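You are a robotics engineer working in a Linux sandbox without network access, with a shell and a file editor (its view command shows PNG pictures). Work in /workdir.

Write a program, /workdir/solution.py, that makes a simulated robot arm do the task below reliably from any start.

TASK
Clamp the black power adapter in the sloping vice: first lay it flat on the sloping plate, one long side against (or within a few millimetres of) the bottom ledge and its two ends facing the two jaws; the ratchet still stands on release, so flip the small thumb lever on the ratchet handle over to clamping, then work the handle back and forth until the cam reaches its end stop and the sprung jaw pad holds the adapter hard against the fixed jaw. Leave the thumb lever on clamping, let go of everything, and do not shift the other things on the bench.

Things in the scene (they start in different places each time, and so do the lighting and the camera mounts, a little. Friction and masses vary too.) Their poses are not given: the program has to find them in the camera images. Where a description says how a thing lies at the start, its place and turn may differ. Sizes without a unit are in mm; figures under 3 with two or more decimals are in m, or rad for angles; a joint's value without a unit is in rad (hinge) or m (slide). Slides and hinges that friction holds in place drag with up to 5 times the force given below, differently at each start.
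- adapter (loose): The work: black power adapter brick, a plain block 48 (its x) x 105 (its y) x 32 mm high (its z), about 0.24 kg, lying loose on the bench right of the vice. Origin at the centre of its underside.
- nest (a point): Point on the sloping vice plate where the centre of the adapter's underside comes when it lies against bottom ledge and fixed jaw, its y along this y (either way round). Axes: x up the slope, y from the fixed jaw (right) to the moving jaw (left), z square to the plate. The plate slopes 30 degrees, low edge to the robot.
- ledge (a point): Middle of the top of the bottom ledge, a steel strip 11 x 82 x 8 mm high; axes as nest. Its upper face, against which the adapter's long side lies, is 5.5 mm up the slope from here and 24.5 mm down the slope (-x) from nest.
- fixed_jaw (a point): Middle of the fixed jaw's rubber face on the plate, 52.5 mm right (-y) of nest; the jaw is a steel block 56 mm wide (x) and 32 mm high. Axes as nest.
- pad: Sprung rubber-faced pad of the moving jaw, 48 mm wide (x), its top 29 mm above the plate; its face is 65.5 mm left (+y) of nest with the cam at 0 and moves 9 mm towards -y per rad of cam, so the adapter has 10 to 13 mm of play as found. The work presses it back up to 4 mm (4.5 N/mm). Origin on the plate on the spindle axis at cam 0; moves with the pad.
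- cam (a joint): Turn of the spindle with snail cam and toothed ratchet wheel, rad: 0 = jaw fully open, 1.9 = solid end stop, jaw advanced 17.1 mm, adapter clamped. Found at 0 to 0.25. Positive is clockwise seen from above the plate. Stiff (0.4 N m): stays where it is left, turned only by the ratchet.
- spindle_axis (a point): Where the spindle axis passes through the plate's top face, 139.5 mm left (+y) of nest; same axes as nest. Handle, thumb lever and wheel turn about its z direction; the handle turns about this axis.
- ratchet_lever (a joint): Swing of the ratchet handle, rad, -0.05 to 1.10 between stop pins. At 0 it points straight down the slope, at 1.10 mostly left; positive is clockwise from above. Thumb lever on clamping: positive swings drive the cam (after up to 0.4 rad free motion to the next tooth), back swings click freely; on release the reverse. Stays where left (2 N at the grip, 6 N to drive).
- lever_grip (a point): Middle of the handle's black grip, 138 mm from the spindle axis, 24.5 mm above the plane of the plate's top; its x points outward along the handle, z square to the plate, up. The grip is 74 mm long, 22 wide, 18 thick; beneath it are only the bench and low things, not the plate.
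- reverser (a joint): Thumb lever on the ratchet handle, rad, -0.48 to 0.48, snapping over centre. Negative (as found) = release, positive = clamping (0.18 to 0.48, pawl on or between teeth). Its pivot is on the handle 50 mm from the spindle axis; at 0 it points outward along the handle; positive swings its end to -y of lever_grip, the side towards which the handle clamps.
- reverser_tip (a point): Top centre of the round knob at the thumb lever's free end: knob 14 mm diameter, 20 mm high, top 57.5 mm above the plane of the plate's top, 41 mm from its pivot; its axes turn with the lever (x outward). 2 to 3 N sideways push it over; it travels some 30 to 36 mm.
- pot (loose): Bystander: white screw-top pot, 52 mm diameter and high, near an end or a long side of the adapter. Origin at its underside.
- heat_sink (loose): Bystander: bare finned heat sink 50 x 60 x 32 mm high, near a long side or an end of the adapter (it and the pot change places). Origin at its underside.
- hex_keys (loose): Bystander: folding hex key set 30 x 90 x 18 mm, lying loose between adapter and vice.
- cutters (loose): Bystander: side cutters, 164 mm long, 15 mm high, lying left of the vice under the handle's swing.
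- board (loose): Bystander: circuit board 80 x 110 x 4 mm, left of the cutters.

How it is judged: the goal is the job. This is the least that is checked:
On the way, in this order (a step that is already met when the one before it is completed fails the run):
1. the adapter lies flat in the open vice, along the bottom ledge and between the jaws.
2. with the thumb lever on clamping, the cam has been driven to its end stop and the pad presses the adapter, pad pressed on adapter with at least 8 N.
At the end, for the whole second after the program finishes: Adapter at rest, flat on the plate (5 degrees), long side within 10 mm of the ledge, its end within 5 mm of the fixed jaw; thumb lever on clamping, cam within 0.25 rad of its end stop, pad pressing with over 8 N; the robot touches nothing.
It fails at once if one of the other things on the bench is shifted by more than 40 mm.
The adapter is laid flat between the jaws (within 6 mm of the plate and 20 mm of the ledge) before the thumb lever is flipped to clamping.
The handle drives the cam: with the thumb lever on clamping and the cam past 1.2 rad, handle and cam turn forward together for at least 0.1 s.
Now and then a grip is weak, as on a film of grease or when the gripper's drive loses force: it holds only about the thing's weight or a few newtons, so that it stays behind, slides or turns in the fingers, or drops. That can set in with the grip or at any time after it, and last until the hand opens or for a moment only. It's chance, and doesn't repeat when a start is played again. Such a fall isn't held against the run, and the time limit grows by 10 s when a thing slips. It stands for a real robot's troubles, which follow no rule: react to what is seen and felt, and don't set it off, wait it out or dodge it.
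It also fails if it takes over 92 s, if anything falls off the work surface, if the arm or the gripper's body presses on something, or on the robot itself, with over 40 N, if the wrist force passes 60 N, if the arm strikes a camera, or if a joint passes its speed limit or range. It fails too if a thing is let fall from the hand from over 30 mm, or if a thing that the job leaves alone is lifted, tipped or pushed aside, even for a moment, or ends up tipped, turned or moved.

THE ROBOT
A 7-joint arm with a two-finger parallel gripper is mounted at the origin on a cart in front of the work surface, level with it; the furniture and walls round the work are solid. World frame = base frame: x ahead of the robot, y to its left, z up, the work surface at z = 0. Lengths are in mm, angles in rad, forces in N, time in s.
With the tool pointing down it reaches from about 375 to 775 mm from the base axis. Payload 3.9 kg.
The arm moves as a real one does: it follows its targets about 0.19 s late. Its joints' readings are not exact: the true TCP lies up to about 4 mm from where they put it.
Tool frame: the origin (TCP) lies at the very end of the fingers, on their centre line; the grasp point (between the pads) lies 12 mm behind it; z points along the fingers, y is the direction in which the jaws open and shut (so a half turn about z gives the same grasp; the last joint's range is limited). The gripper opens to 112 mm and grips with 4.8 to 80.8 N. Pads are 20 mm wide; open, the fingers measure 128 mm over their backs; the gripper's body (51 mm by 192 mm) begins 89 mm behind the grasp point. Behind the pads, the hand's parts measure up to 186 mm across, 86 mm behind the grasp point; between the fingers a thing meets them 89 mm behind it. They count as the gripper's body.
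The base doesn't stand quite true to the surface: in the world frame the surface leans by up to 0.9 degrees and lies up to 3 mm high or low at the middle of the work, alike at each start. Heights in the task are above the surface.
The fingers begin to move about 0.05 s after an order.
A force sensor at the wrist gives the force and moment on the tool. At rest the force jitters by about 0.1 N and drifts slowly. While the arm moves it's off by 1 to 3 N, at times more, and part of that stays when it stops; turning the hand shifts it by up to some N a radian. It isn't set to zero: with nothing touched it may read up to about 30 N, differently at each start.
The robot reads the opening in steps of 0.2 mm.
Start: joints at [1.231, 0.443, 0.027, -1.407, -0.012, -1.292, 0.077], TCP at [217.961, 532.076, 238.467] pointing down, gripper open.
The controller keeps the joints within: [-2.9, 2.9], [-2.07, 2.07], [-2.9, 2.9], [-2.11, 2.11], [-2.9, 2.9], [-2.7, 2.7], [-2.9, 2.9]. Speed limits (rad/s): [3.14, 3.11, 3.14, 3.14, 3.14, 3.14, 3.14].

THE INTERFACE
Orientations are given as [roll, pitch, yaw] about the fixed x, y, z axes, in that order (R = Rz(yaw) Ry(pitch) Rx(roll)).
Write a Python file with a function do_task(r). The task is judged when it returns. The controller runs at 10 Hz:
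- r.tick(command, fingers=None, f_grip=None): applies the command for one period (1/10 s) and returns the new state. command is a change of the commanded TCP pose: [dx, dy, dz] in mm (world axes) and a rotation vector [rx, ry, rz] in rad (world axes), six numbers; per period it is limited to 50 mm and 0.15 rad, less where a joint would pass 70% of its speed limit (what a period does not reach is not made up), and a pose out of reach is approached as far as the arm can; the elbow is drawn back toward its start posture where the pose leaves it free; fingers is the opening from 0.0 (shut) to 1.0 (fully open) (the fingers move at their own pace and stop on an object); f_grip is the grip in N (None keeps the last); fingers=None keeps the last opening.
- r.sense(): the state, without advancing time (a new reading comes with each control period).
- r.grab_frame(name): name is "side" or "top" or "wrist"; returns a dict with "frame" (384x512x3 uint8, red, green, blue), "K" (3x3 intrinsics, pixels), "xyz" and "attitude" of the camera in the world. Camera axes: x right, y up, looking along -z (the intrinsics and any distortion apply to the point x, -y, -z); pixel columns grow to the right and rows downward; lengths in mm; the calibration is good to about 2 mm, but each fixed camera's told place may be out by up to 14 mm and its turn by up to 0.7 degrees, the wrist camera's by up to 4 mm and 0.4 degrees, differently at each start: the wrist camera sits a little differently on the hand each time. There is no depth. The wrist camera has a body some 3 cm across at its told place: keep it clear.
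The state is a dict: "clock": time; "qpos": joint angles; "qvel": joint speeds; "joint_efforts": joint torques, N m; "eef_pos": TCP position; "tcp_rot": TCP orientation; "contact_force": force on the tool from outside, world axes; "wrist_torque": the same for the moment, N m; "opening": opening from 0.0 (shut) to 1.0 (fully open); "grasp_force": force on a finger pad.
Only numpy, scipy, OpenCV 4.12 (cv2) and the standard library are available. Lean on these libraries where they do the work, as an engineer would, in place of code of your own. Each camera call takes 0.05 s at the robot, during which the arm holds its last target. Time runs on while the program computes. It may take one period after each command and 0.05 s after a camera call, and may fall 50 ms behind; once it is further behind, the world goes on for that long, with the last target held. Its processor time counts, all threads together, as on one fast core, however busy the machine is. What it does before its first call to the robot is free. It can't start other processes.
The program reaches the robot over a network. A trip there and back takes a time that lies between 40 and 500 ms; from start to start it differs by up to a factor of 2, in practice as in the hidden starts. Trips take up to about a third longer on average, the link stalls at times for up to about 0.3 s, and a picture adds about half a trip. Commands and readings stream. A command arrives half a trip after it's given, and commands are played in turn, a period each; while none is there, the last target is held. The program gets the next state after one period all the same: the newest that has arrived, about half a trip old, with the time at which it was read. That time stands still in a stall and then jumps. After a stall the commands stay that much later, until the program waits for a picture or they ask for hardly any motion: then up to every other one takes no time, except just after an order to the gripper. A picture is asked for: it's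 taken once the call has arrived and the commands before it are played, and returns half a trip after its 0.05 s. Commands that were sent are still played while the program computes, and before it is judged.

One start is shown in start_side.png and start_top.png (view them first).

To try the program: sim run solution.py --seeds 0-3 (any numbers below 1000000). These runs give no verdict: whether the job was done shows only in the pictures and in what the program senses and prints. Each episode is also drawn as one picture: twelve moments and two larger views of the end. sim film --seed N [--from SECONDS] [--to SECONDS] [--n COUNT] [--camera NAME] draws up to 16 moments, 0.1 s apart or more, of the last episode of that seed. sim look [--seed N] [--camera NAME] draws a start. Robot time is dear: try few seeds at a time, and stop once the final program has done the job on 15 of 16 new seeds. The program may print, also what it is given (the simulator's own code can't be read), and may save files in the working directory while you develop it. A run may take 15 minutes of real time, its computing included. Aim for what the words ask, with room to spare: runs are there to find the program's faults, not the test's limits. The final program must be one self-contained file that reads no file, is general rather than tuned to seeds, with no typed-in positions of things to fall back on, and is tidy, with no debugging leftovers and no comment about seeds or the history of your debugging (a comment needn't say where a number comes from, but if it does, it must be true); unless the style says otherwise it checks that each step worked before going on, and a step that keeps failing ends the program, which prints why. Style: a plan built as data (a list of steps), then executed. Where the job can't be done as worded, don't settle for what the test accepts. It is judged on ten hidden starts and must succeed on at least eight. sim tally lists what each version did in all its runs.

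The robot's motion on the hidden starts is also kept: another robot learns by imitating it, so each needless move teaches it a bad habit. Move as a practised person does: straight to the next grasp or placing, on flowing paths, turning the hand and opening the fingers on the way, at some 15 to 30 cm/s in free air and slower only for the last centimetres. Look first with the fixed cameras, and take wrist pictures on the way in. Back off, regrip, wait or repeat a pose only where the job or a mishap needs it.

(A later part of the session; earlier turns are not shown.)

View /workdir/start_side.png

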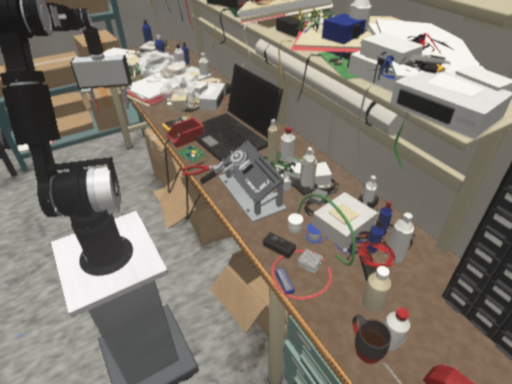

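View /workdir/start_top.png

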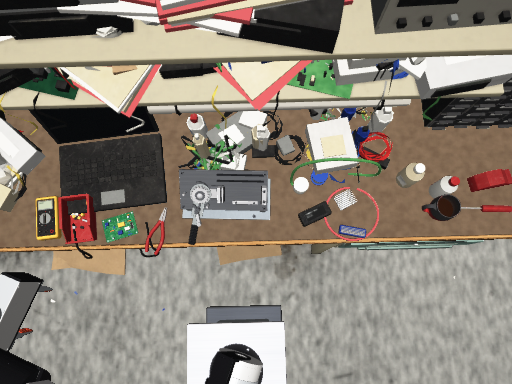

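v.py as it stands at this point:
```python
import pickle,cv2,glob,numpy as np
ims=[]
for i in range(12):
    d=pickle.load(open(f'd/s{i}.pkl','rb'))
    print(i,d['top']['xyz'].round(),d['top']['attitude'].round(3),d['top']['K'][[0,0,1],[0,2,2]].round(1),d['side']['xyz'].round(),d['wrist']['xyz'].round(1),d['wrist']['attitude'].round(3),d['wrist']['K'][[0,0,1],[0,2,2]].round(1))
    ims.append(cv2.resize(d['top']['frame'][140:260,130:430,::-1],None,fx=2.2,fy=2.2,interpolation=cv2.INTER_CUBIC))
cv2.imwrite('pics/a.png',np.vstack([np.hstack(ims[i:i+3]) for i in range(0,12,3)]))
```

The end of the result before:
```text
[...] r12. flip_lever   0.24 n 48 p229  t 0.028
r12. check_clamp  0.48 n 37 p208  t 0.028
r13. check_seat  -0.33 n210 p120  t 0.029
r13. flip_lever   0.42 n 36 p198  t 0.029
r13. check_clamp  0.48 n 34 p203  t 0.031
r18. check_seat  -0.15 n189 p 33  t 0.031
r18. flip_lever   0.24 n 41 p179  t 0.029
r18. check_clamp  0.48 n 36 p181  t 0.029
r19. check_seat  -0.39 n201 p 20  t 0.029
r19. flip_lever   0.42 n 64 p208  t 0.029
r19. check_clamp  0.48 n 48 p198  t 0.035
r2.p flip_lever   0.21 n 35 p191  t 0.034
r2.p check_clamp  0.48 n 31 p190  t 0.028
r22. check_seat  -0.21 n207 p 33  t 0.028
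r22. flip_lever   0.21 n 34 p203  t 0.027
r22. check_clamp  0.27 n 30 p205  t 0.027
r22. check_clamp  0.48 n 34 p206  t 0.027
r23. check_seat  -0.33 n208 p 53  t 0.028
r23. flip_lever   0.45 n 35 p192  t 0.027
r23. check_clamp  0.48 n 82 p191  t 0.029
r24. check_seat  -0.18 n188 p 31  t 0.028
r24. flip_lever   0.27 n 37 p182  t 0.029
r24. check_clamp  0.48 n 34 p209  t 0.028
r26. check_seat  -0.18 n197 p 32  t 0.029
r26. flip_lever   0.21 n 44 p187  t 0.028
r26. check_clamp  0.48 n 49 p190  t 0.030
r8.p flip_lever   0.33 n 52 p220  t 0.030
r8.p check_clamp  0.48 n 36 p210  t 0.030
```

```bash
cd /workdir && sim run solution.py --seeds 104-107
```

```text
seed 104: ran (31.08 s, 0.42 s of it while the program computed)
  peaks (forces smoothed over 0.04 s; joint_speed as a share of its limit): {'wrist_N': 23.0, 'joint_speed': 0.39}
  printed:
    Adapter clamped, cam seen at 1.89 rad.
seed 105: ran (31.69 s, 0.29 s of it while the program computed)
  peaks (forces smoothed over 0.04 s; joint_speed as a share of its limit): {'wrist_N': 22.52, 'joint_speed': 0.35}
  printed:
    Adapter clamped, cam seen at 1.87 rad.
seed 106: ran (30.58 s, 0.31 s of it while the program computed)
  peaks (forces smoothed over 0.04 s; joint_speed as a share of its limit): {'wrist_N': 25.01, 'joint_speed': 0.36}
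  printed:
    Adapter clamped, cam seen at 1.87 rad.
seed 107: ran (32.73 s, 0.3 s of it while the program computed)
  peaks (forces smoothed over 0.04 s; joint_speed as a share of its limit): {'wrist_N': 25.75, 'joint_speed': 0.26}
  printed:
    Adapter clamped, cam seen at 1.87 rad.
seed 104 drawn, picture: /workdir/pics/film_59_104.png
seed 105 drawn, picture: /workdir/pics/film_59_105.png
seed 106 drawn, picture: /workdir/pics/film_59_106.png
seed 107 drawn, picture: /workdir/pics/film_59_107.png
4 run
```

```bash
cd /workdir && sim run solution.py --seeds 108-111
```

```text
seed 108: ran (31.56 s, 0.32 s of it while the program computed)
  peaks (forces smoothed over 0.04 s; joint_speed as a share of its limit): {'wrist_N': 22.29, 'joint_speed': 0.42}
  printed:
    Adapter clamped, cam seen at 1.87 rad.
seed 109: ran (32.58 s, 0.32 s of it while the program computed)
  peaks (forces smoothed over 0.04 s; joint_speed as a share of its limit): {'wrist_N': 21.3, 'joint_speed': 0.38}
  printed:
    Adapter clamped, cam seen at 1.88 rad.
seed 110: ran (30.22 s, 0.33 s of it while the program computed)
  peaks (forces smoothed over 0.04 s; joint_speed as a share of its limit): {'wrist_N': 24.4, 'joint_speed': 0.24}
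  printed:
    Adapter clamped, cam seen at 1.84 rad.
seed 111: ran (31.25 s, 0.49 s of it while the program computed)
  peaks (forces smoothed over 0.04 s; joint_speed as a share of its limit): {'wrist_N': 25.37, 'joint_speed': 0.33}
  printed:
    Adapter clamped, cam seen at 1.90 rad.
seed 108 drawn, picture: /workdir/pics/film_63_108.png
seed 109 drawn, picture: /workdir/pics/film_63_109.png
seed 110 drawn, picture: /workdir/pics/film_63_110.png
seed 111 drawn, picture: /workdir/pics/film_63_111.png
4 run
```

```bash
cd /workdir && sim run solution.py --seeds 112-115
```

```text
seed 112: ran (32.43 s, 0.34 s of it while the program computed)
  peaks (forces smoothed over 0.04 s; joint_speed as a share of its limit): {'wrist_N': 20.32, 'joint_speed': 0.37}
  printed:
    Adapter clamped, cam seen at 1.87 rad.
seed 113: ran (30.14 s, 0.31 s of it while the program computed)
  peaks (forces smoothed over 0.04 s; joint_speed as a share of its limit): {'wrist_N': 19.37, 'joint_speed': 0.3}
  printed:
    Adapter clamped, cam seen at 1.87 rad.
seed 114: ran (31.64 s, 0.32 s of it while the program computed)
  peaks (forces smoothed over 0.04 s; joint_speed as a share of its limit): {'wrist_N': 29.33, 'joint_speed': 0.47}
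  printed:
    Adapter clamped, cam seen at 1.86 rad.
seed 115: ran (31.6 s, 0.31 s of it while the program computed)
  peaks (forces smoothed over 0.04 s; joint_speed as a share of its limit): {'wrist_N': 21.18, 'joint_speed': 0.23}
  printed:
    Adapter clamped, cam seen at 1.87 rad.
seed 112 drawn, picture: /workdir/pics/film_67_112.png
seed 113 drawn, picture: /workdir/pics/film_67_113.png
seed 114 drawn, picture: /workdir/pics/film_67_114.png
seed 115 drawn, picture: /workdir/pics/film_67_115.png
4 run
```

```bash
cd /workdir && sim run solution.py --seeds 116-119; python3 - <<'X'
import cv2,glob,numpy as np
ims=[]
for s in range(104,120):
    f=sorted(glob.glob(f'pics/film_*_{s}.png'))[-1]; im=cv2.imread(f); h=im.shape[0]
    w=im[675:,:600][0:340,150:550].copy(); cv2.putText(w,str(s),(5,335),0,.7,(0,255,255),2); ims.append(w)
cv2.imwrite('pics/a.png',np.vstack([np.hstack(ims[i:i+4]) for i in range(0,16,4)]))
X
sim tally | tail -5
```

View /workdir/pics/a.png

```text
seed 116: ran (32.72 s, 0.3 s of it while the program computed)
  peaks (forces smoothed over 0.04 s; joint_speed as a share of its limit): {'wrist_N': 23.72, 'joint_speed': 0.23}
  printed:
    Adapter clamped, cam seen at 1.88 rad.
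seed 117: ran (35.78 s, 0.28 s of it while the program computed)
  peaks (forces smoothed over 0.04 s; joint_speed as a share of its limit): {'wrist_N': 22.8, 'joint_speed': 0.42}
  printed:
    carry it over the vice: the adapter slipped out of the fingers
    Adapter clamped, cam seen at 1.90 rad.
seed 118: ran (32.21 s, 0.33 s of it while the program computed)
  peaks (forces smoothed over 0.04 s; joint_speed as a share of its limit): {'wrist_N': 24.94, 'joint_speed': 0.38}
  printed:
    Adapter clamped, cam seen at 1.88 rad.
seed 119: ran (33.54 s, 0.2 s of it while the program computed)
  peaks (forces smoothed over 0.04 s; joint_speed as a share of its limit): {'wrist_N': 25.06, 'joint_speed': 0.38}
  printed:
    Adapter clamped, cam seen at 1.86 rad.
seed 116 drawn, picture: /workdir/pics/film_71_116.png
seed 117 drawn, picture: /workdir/pics/film_71_117.png
seed 118 drawn, picture: /workdir/pics/film_71_118.png
seed 119 drawn, picture: /workdir/pics/film_71_119.png
4 run
version 14, m5.py: 1 runs, on seeds 22; peak wrist force 26 N, highest fall 0 mm, largest shift of a thing to be left alone 0 mm
version 15, m6.py: 1 runs, on seeds 23; peak wrist force 30 N, highest fall 0 mm, largest shift of a thing to be left alone 0 mm
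version 16, solution.py: 4 runs, on seeds 100-103; peak wrist force 25 N, highest fall 0 mm, largest shift of a thing to be left alone 2 mm
version 17, dev.py: 1 runs, on seeds 103; peak wrist force 22 N, highest fall 0 mm, largest shift of a thing to be left alone 0 mm
version 18, solution.py as it stands: 16 runs, on seeds 104-119; peak wrist force 29 N, highest fall 0 mm, largest shift of a thing to be left alone 0 mm
```

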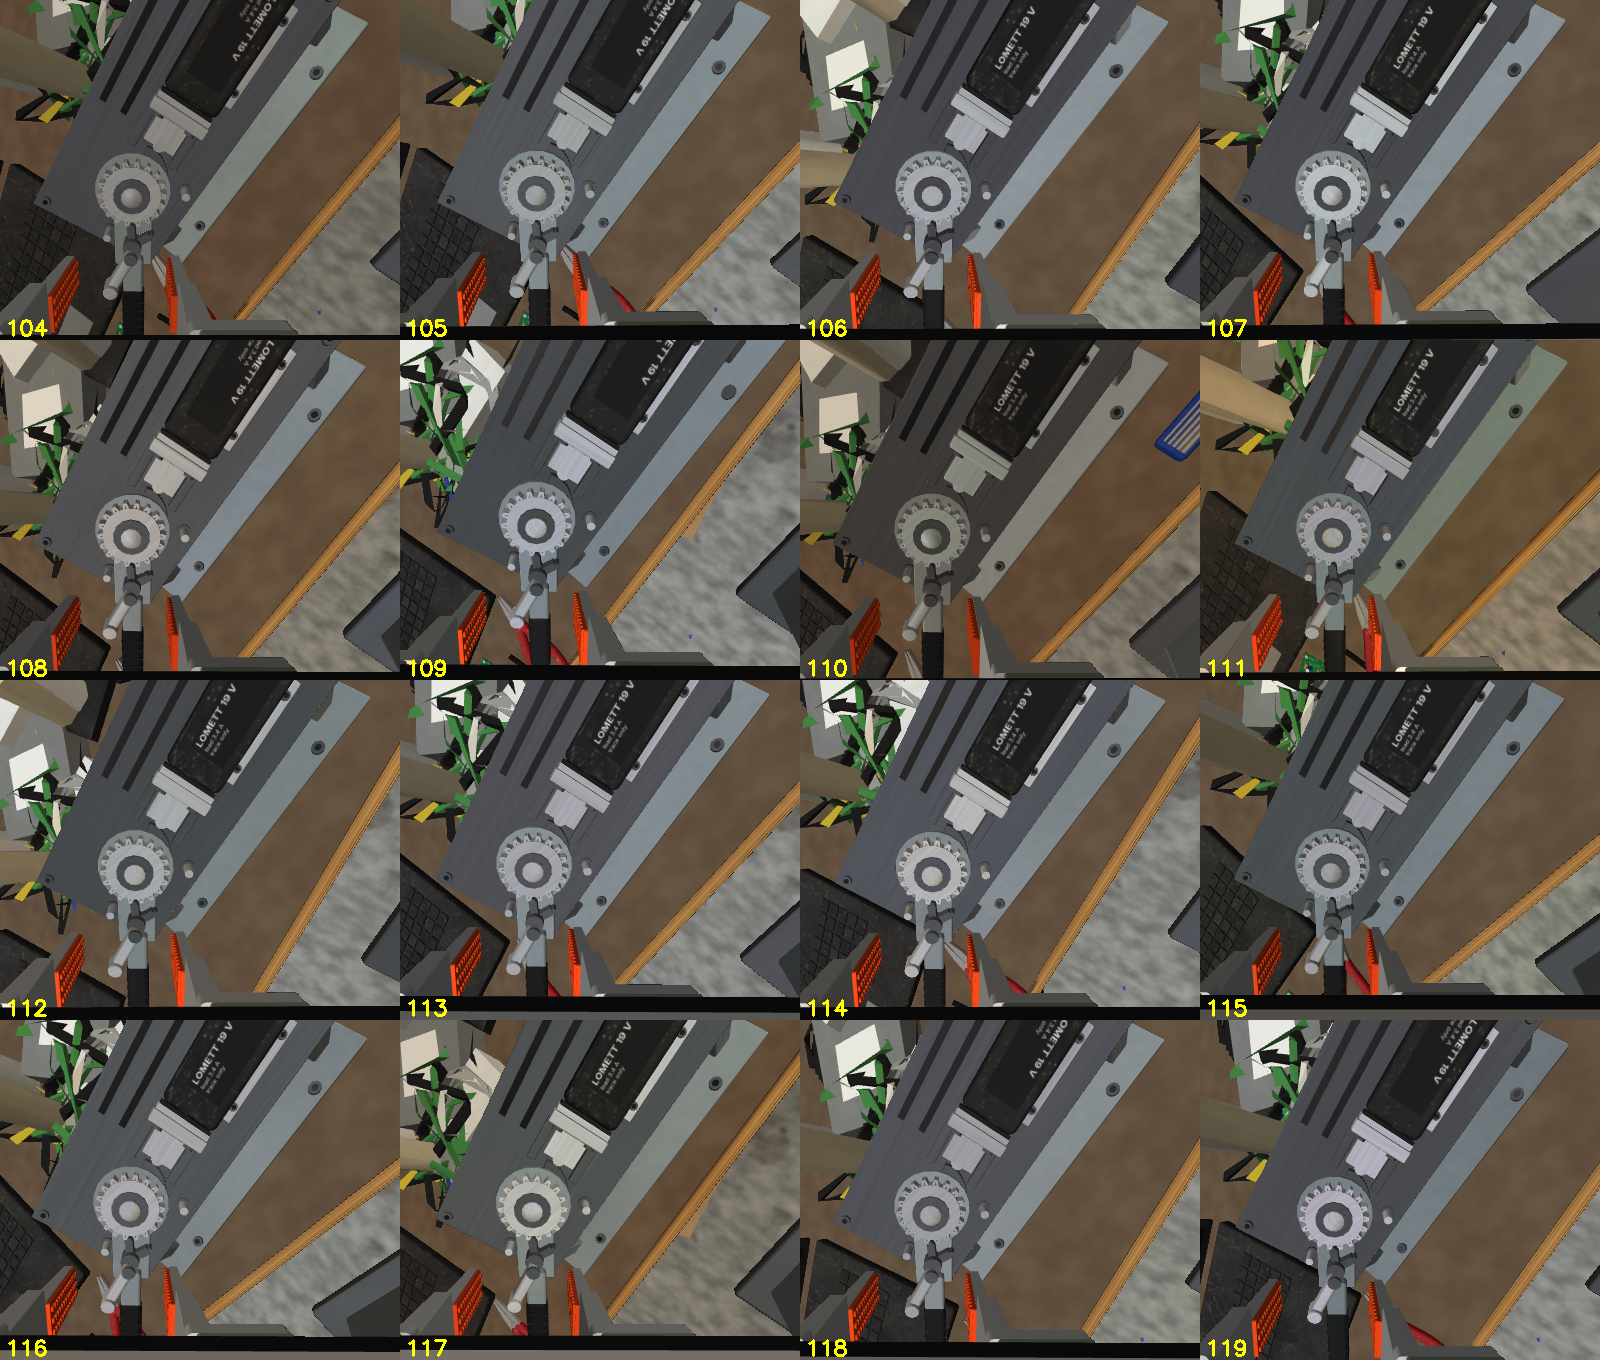

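```bash
cd /workdir && sim film --seed 100 --from 5.2 --to 11.2 --n 16 --camera wrist;  sim film --seed 101 --from 5 --to 8.5 --n 8 --camera wrist; sim film --seed 102 --from 5 --to 8.5 --n 8 --camera wrist
```

```text
picture: /workdir/pics/part_3_100.png
picture: /workdir/pics/part_4_101.png
picture: /workdir/pics/part_5_102.png
```

View /workdir/pics/part_3_100.png

View /workdir/pics/part_4_101.png

View /workdir/pics/part_5_102.png

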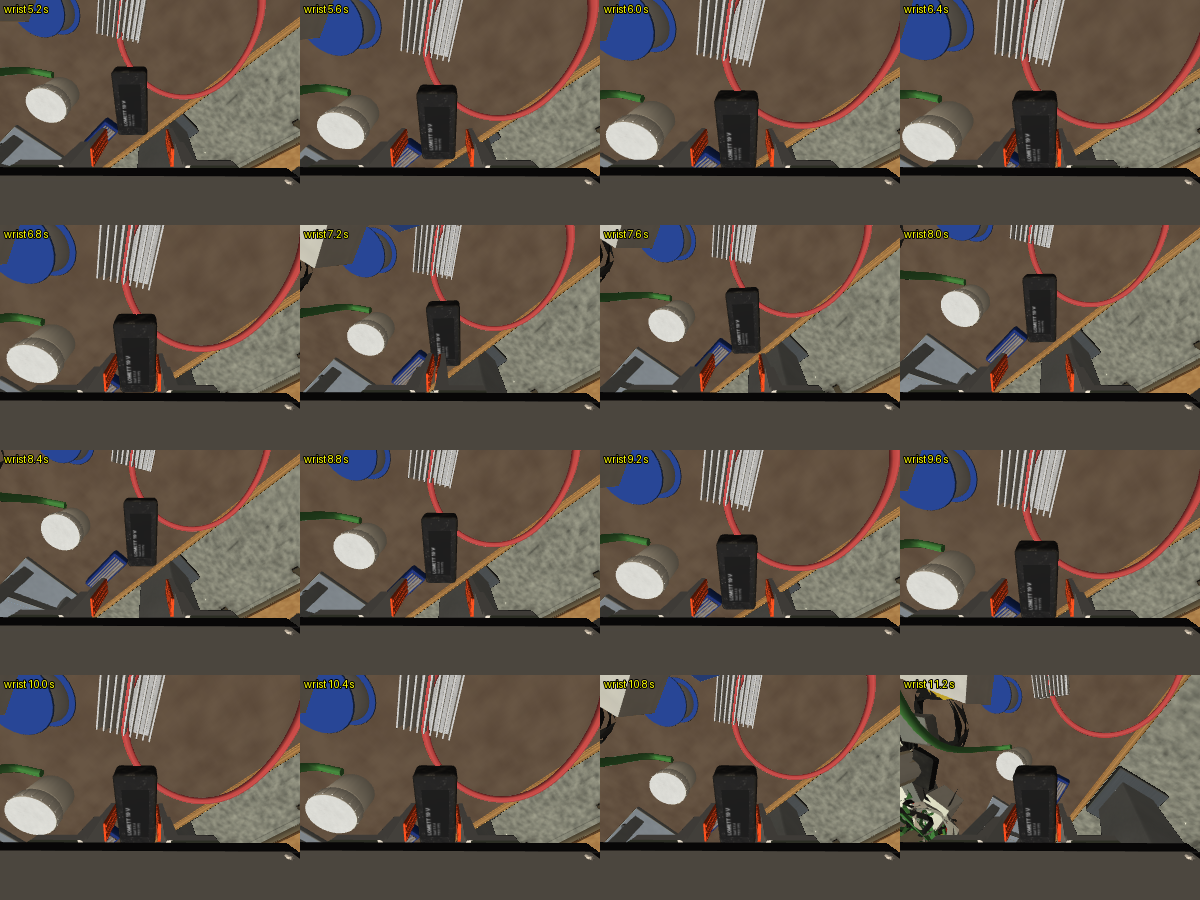

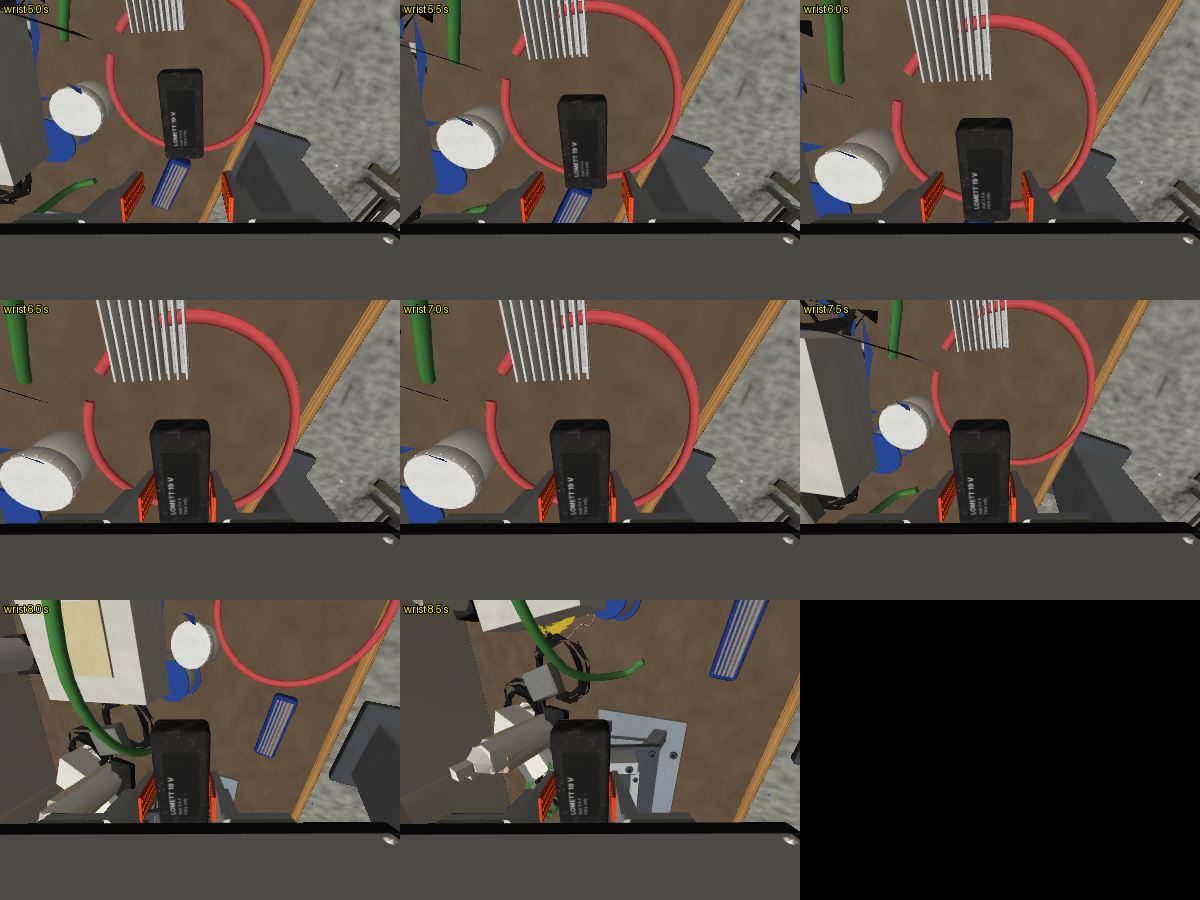

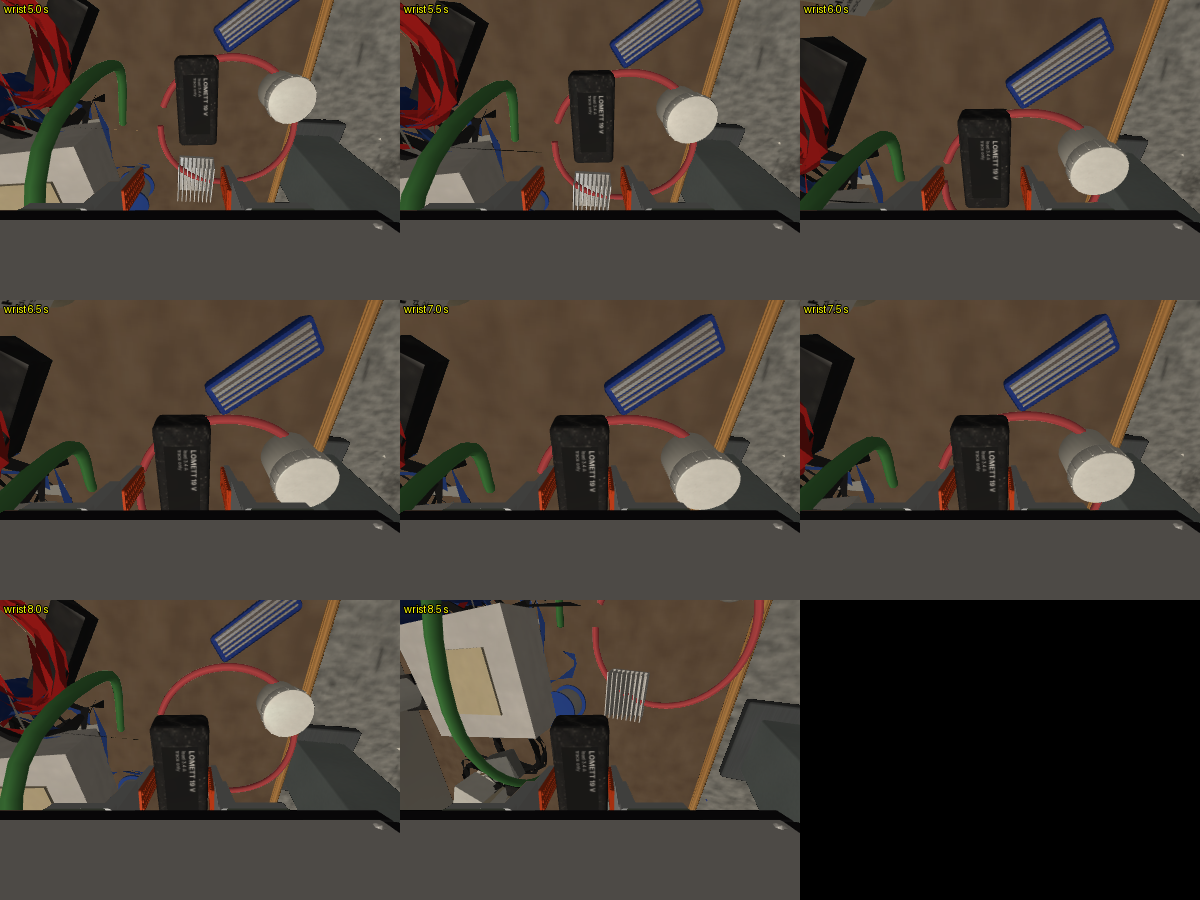

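```bash
cd /workdir && for s in 100 101 102; do for t in 0 0.5 12 29; do sim film --seed $s --from $t --to $t --n 1 --camera top; done; done | awk '{print $2}' > l.txt; python3 - <<'X'
import cv2,numpy as np
f=[cv2.imread(l.strip()) for l in open('l.txt')]; print([x.shape for x in f])
rows=[]
for i in range(0,12,4):
    h,w=f[i].shape[:2]; c=lambda im:cv2.resize(im[int(.36*h):int(.66*h),int(.1*w):int(.85*w)],(800,240),interpolation=cv2.INTER_CUBIC)
    d=lambda a,b:np.clip(cv2.absdiff(a,b).astype(int)*5,0,255).astype(np.uint8)
    rows+= [np.hstack([c(f[i]),c(d(f[i],f[i+1]))]),np.hstack([c(d(f[i+1],f[i+2])),c(d(f[i+1],f[i+3]))])]
cv2.imwrite('pics/a.png',np.vstack(rows))
X
```

View /workdir/pics/a.png

```text
[(450, 1200, 3), (450, 1200, 3), (450, 1200, 3), (450, 1200, 3), (450, 1200, 3), (450, 1200, 3), (450, 1200, 3), (450, 1200, 3), (450, 1200, 3), (450, 1200, 3), (450, 1200, 3), (450, 1200, 3)]
```

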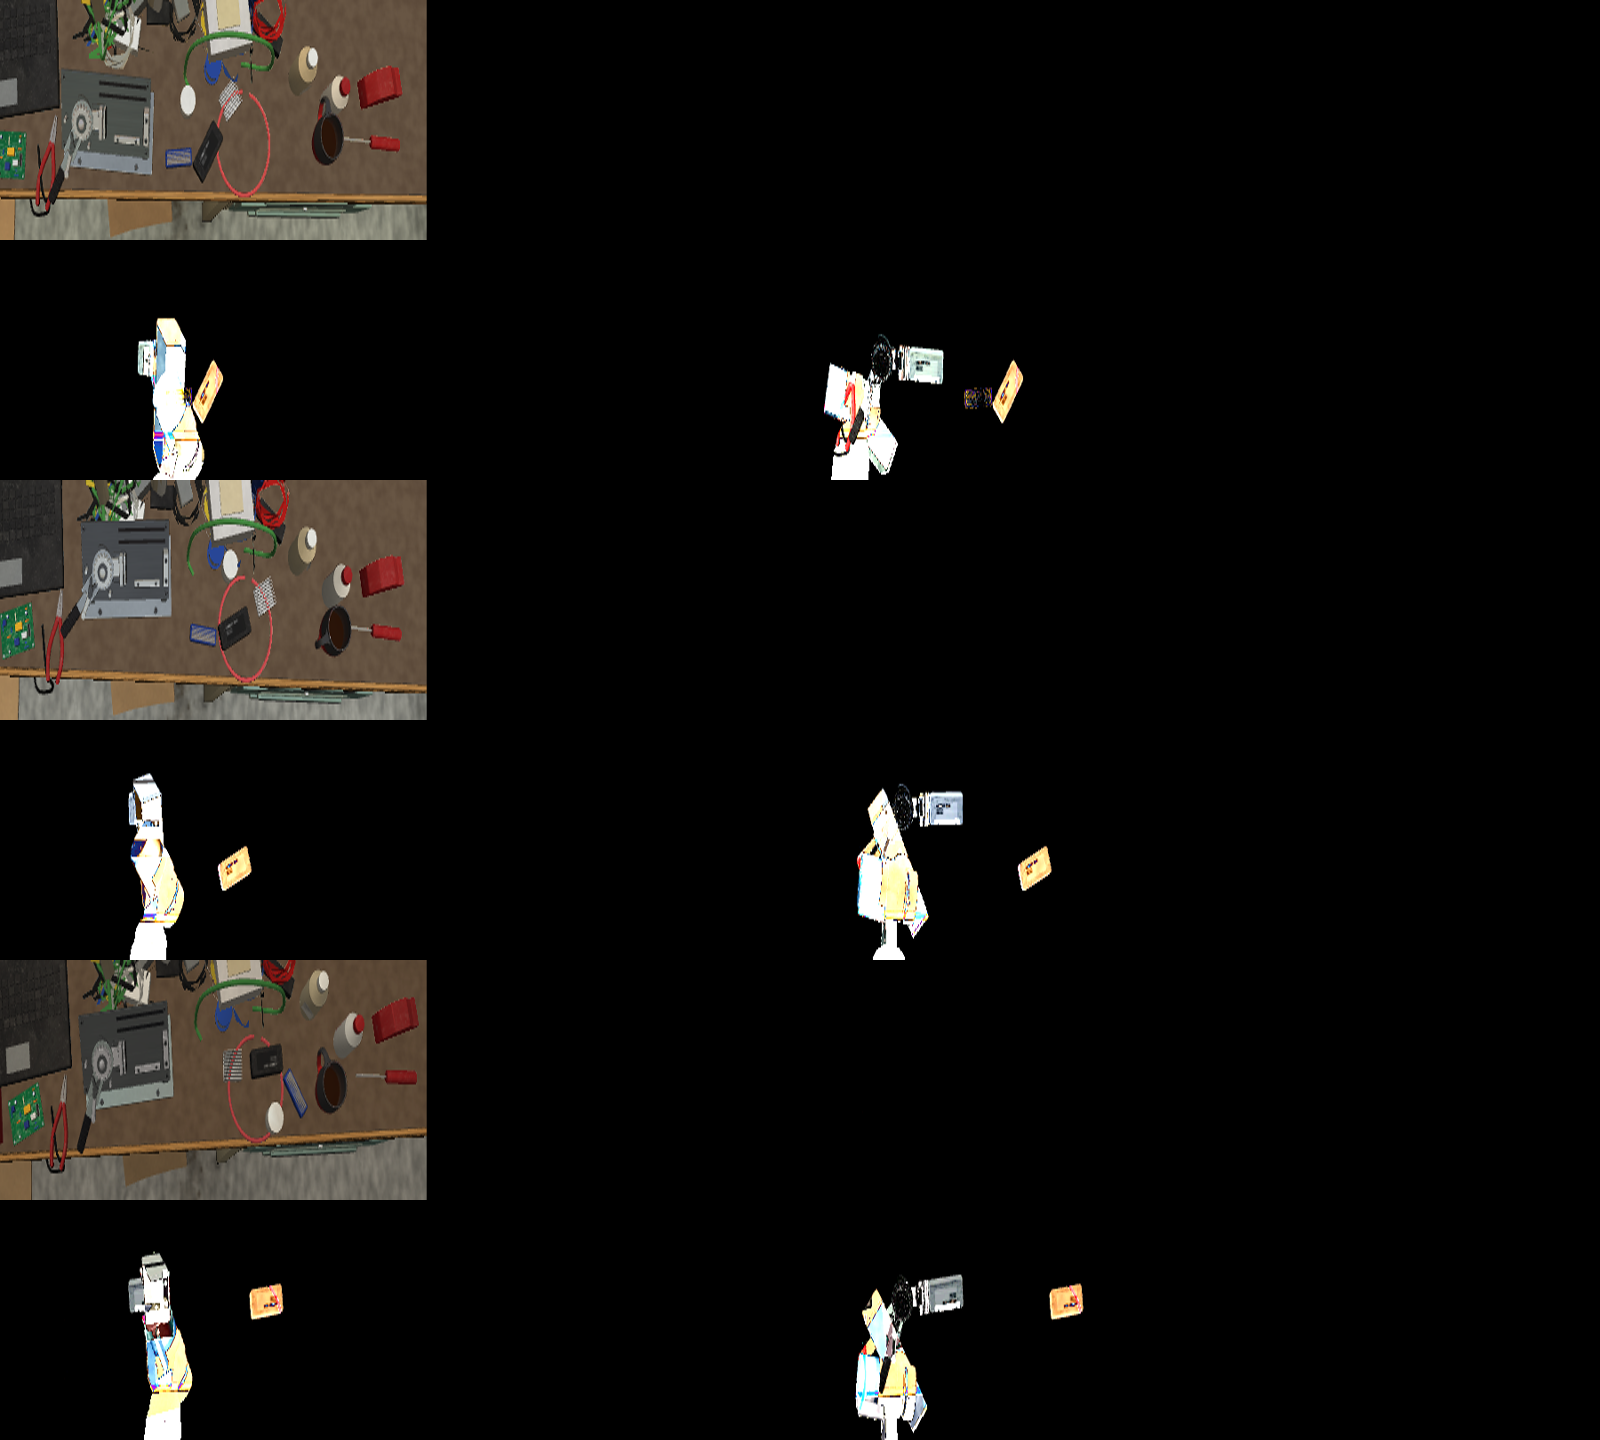

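```bash
cd /workdir && sim film --seed 100 --from 5.8 --to 7.3 --n 16 --camera side | awk '{print $2}' > l.txt;  sim film --seed 100 --from 9.7 --to 11.2 --n 16 --camera side | awk '{print $2}' >> l.txt
for t in 0 5.6 6.2 6.7 7.0 7.4 8.2 9.8 10.3 10.6 10.9 14; do sim film --seed 100 --from $t --to $t --n 1 --camera side; done | awk '{print $2}' > l.txt; python3 - <<'X'
import cv2,numpy as np
f=[cv2.imread(l.strip())[:,:600] for l in open('l.txt')]
T='0 5.6 6.2 6.7 7.0 7.4 8.2 9.8 10.3 10.6 10.9 14'.split()
c=lambda im:cv2.resize(im[250:310,275:355],None,fx=5,fy=5,interpolation=cv2.INTER_CUBIC)
o=[]
for im,t in zip(f,T):
    a=c(im);b=c(np.clip(cv2.absdiff(im,f[0]).astype(int)*5,0,255).astype(np.uint8));cv2.putText(a,t,(3,20),0,.7,(0,255,255),2);o.append(np.hstack([a,b]))
cv2.imwrite('pics/a.png',np.vstack([np.hstack(o[i:i+2]) for i in range(0,12,2)]))
X
```

View /workdir/pics/a.png

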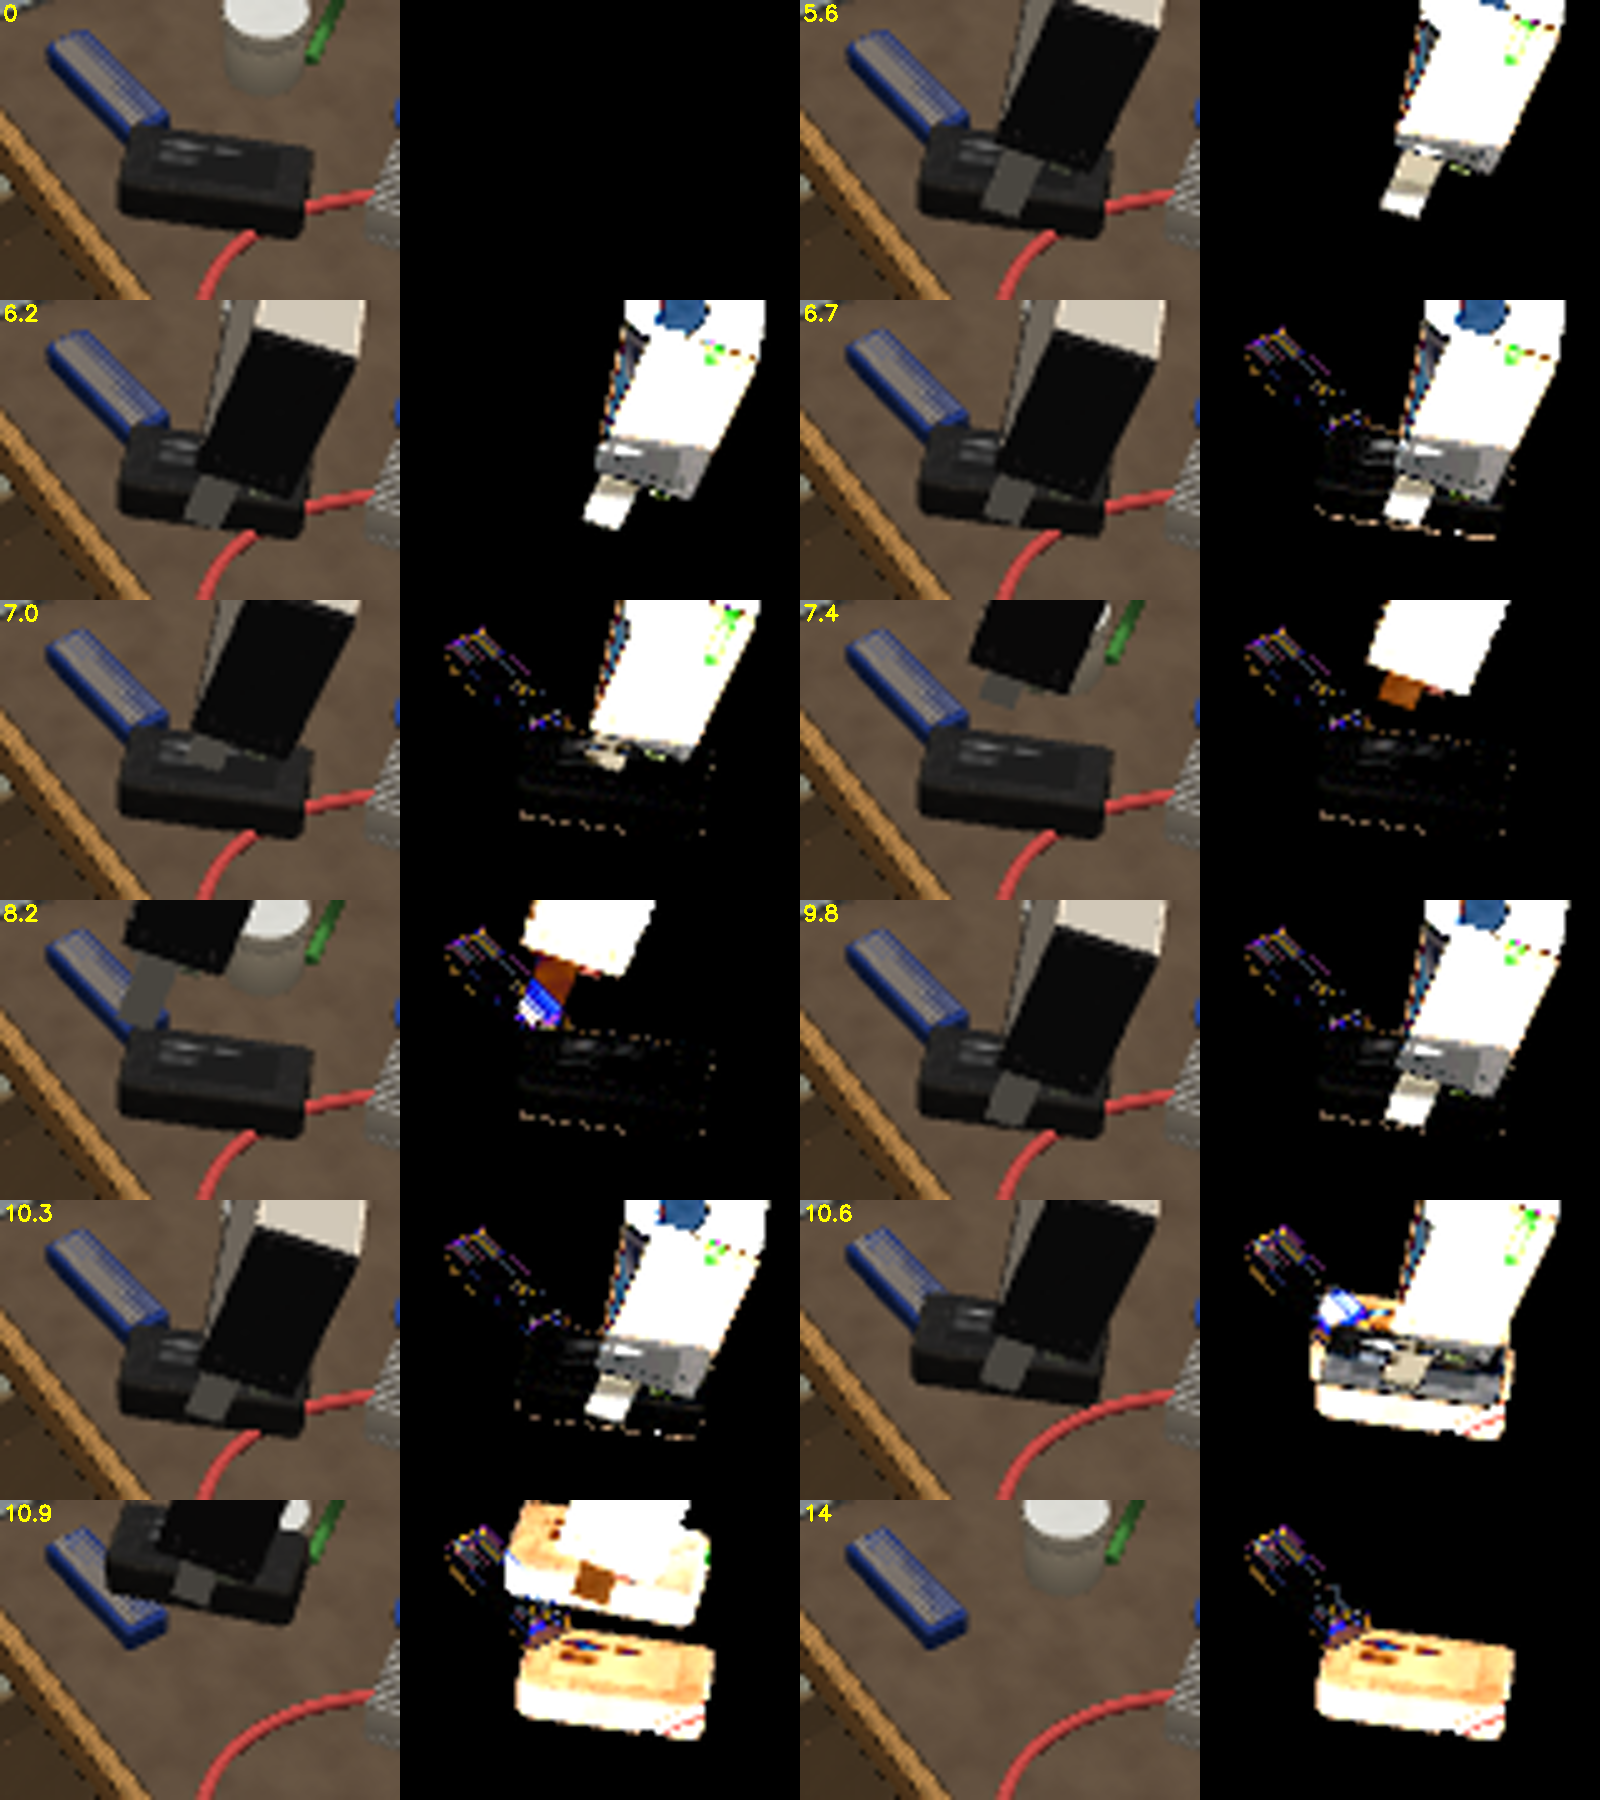

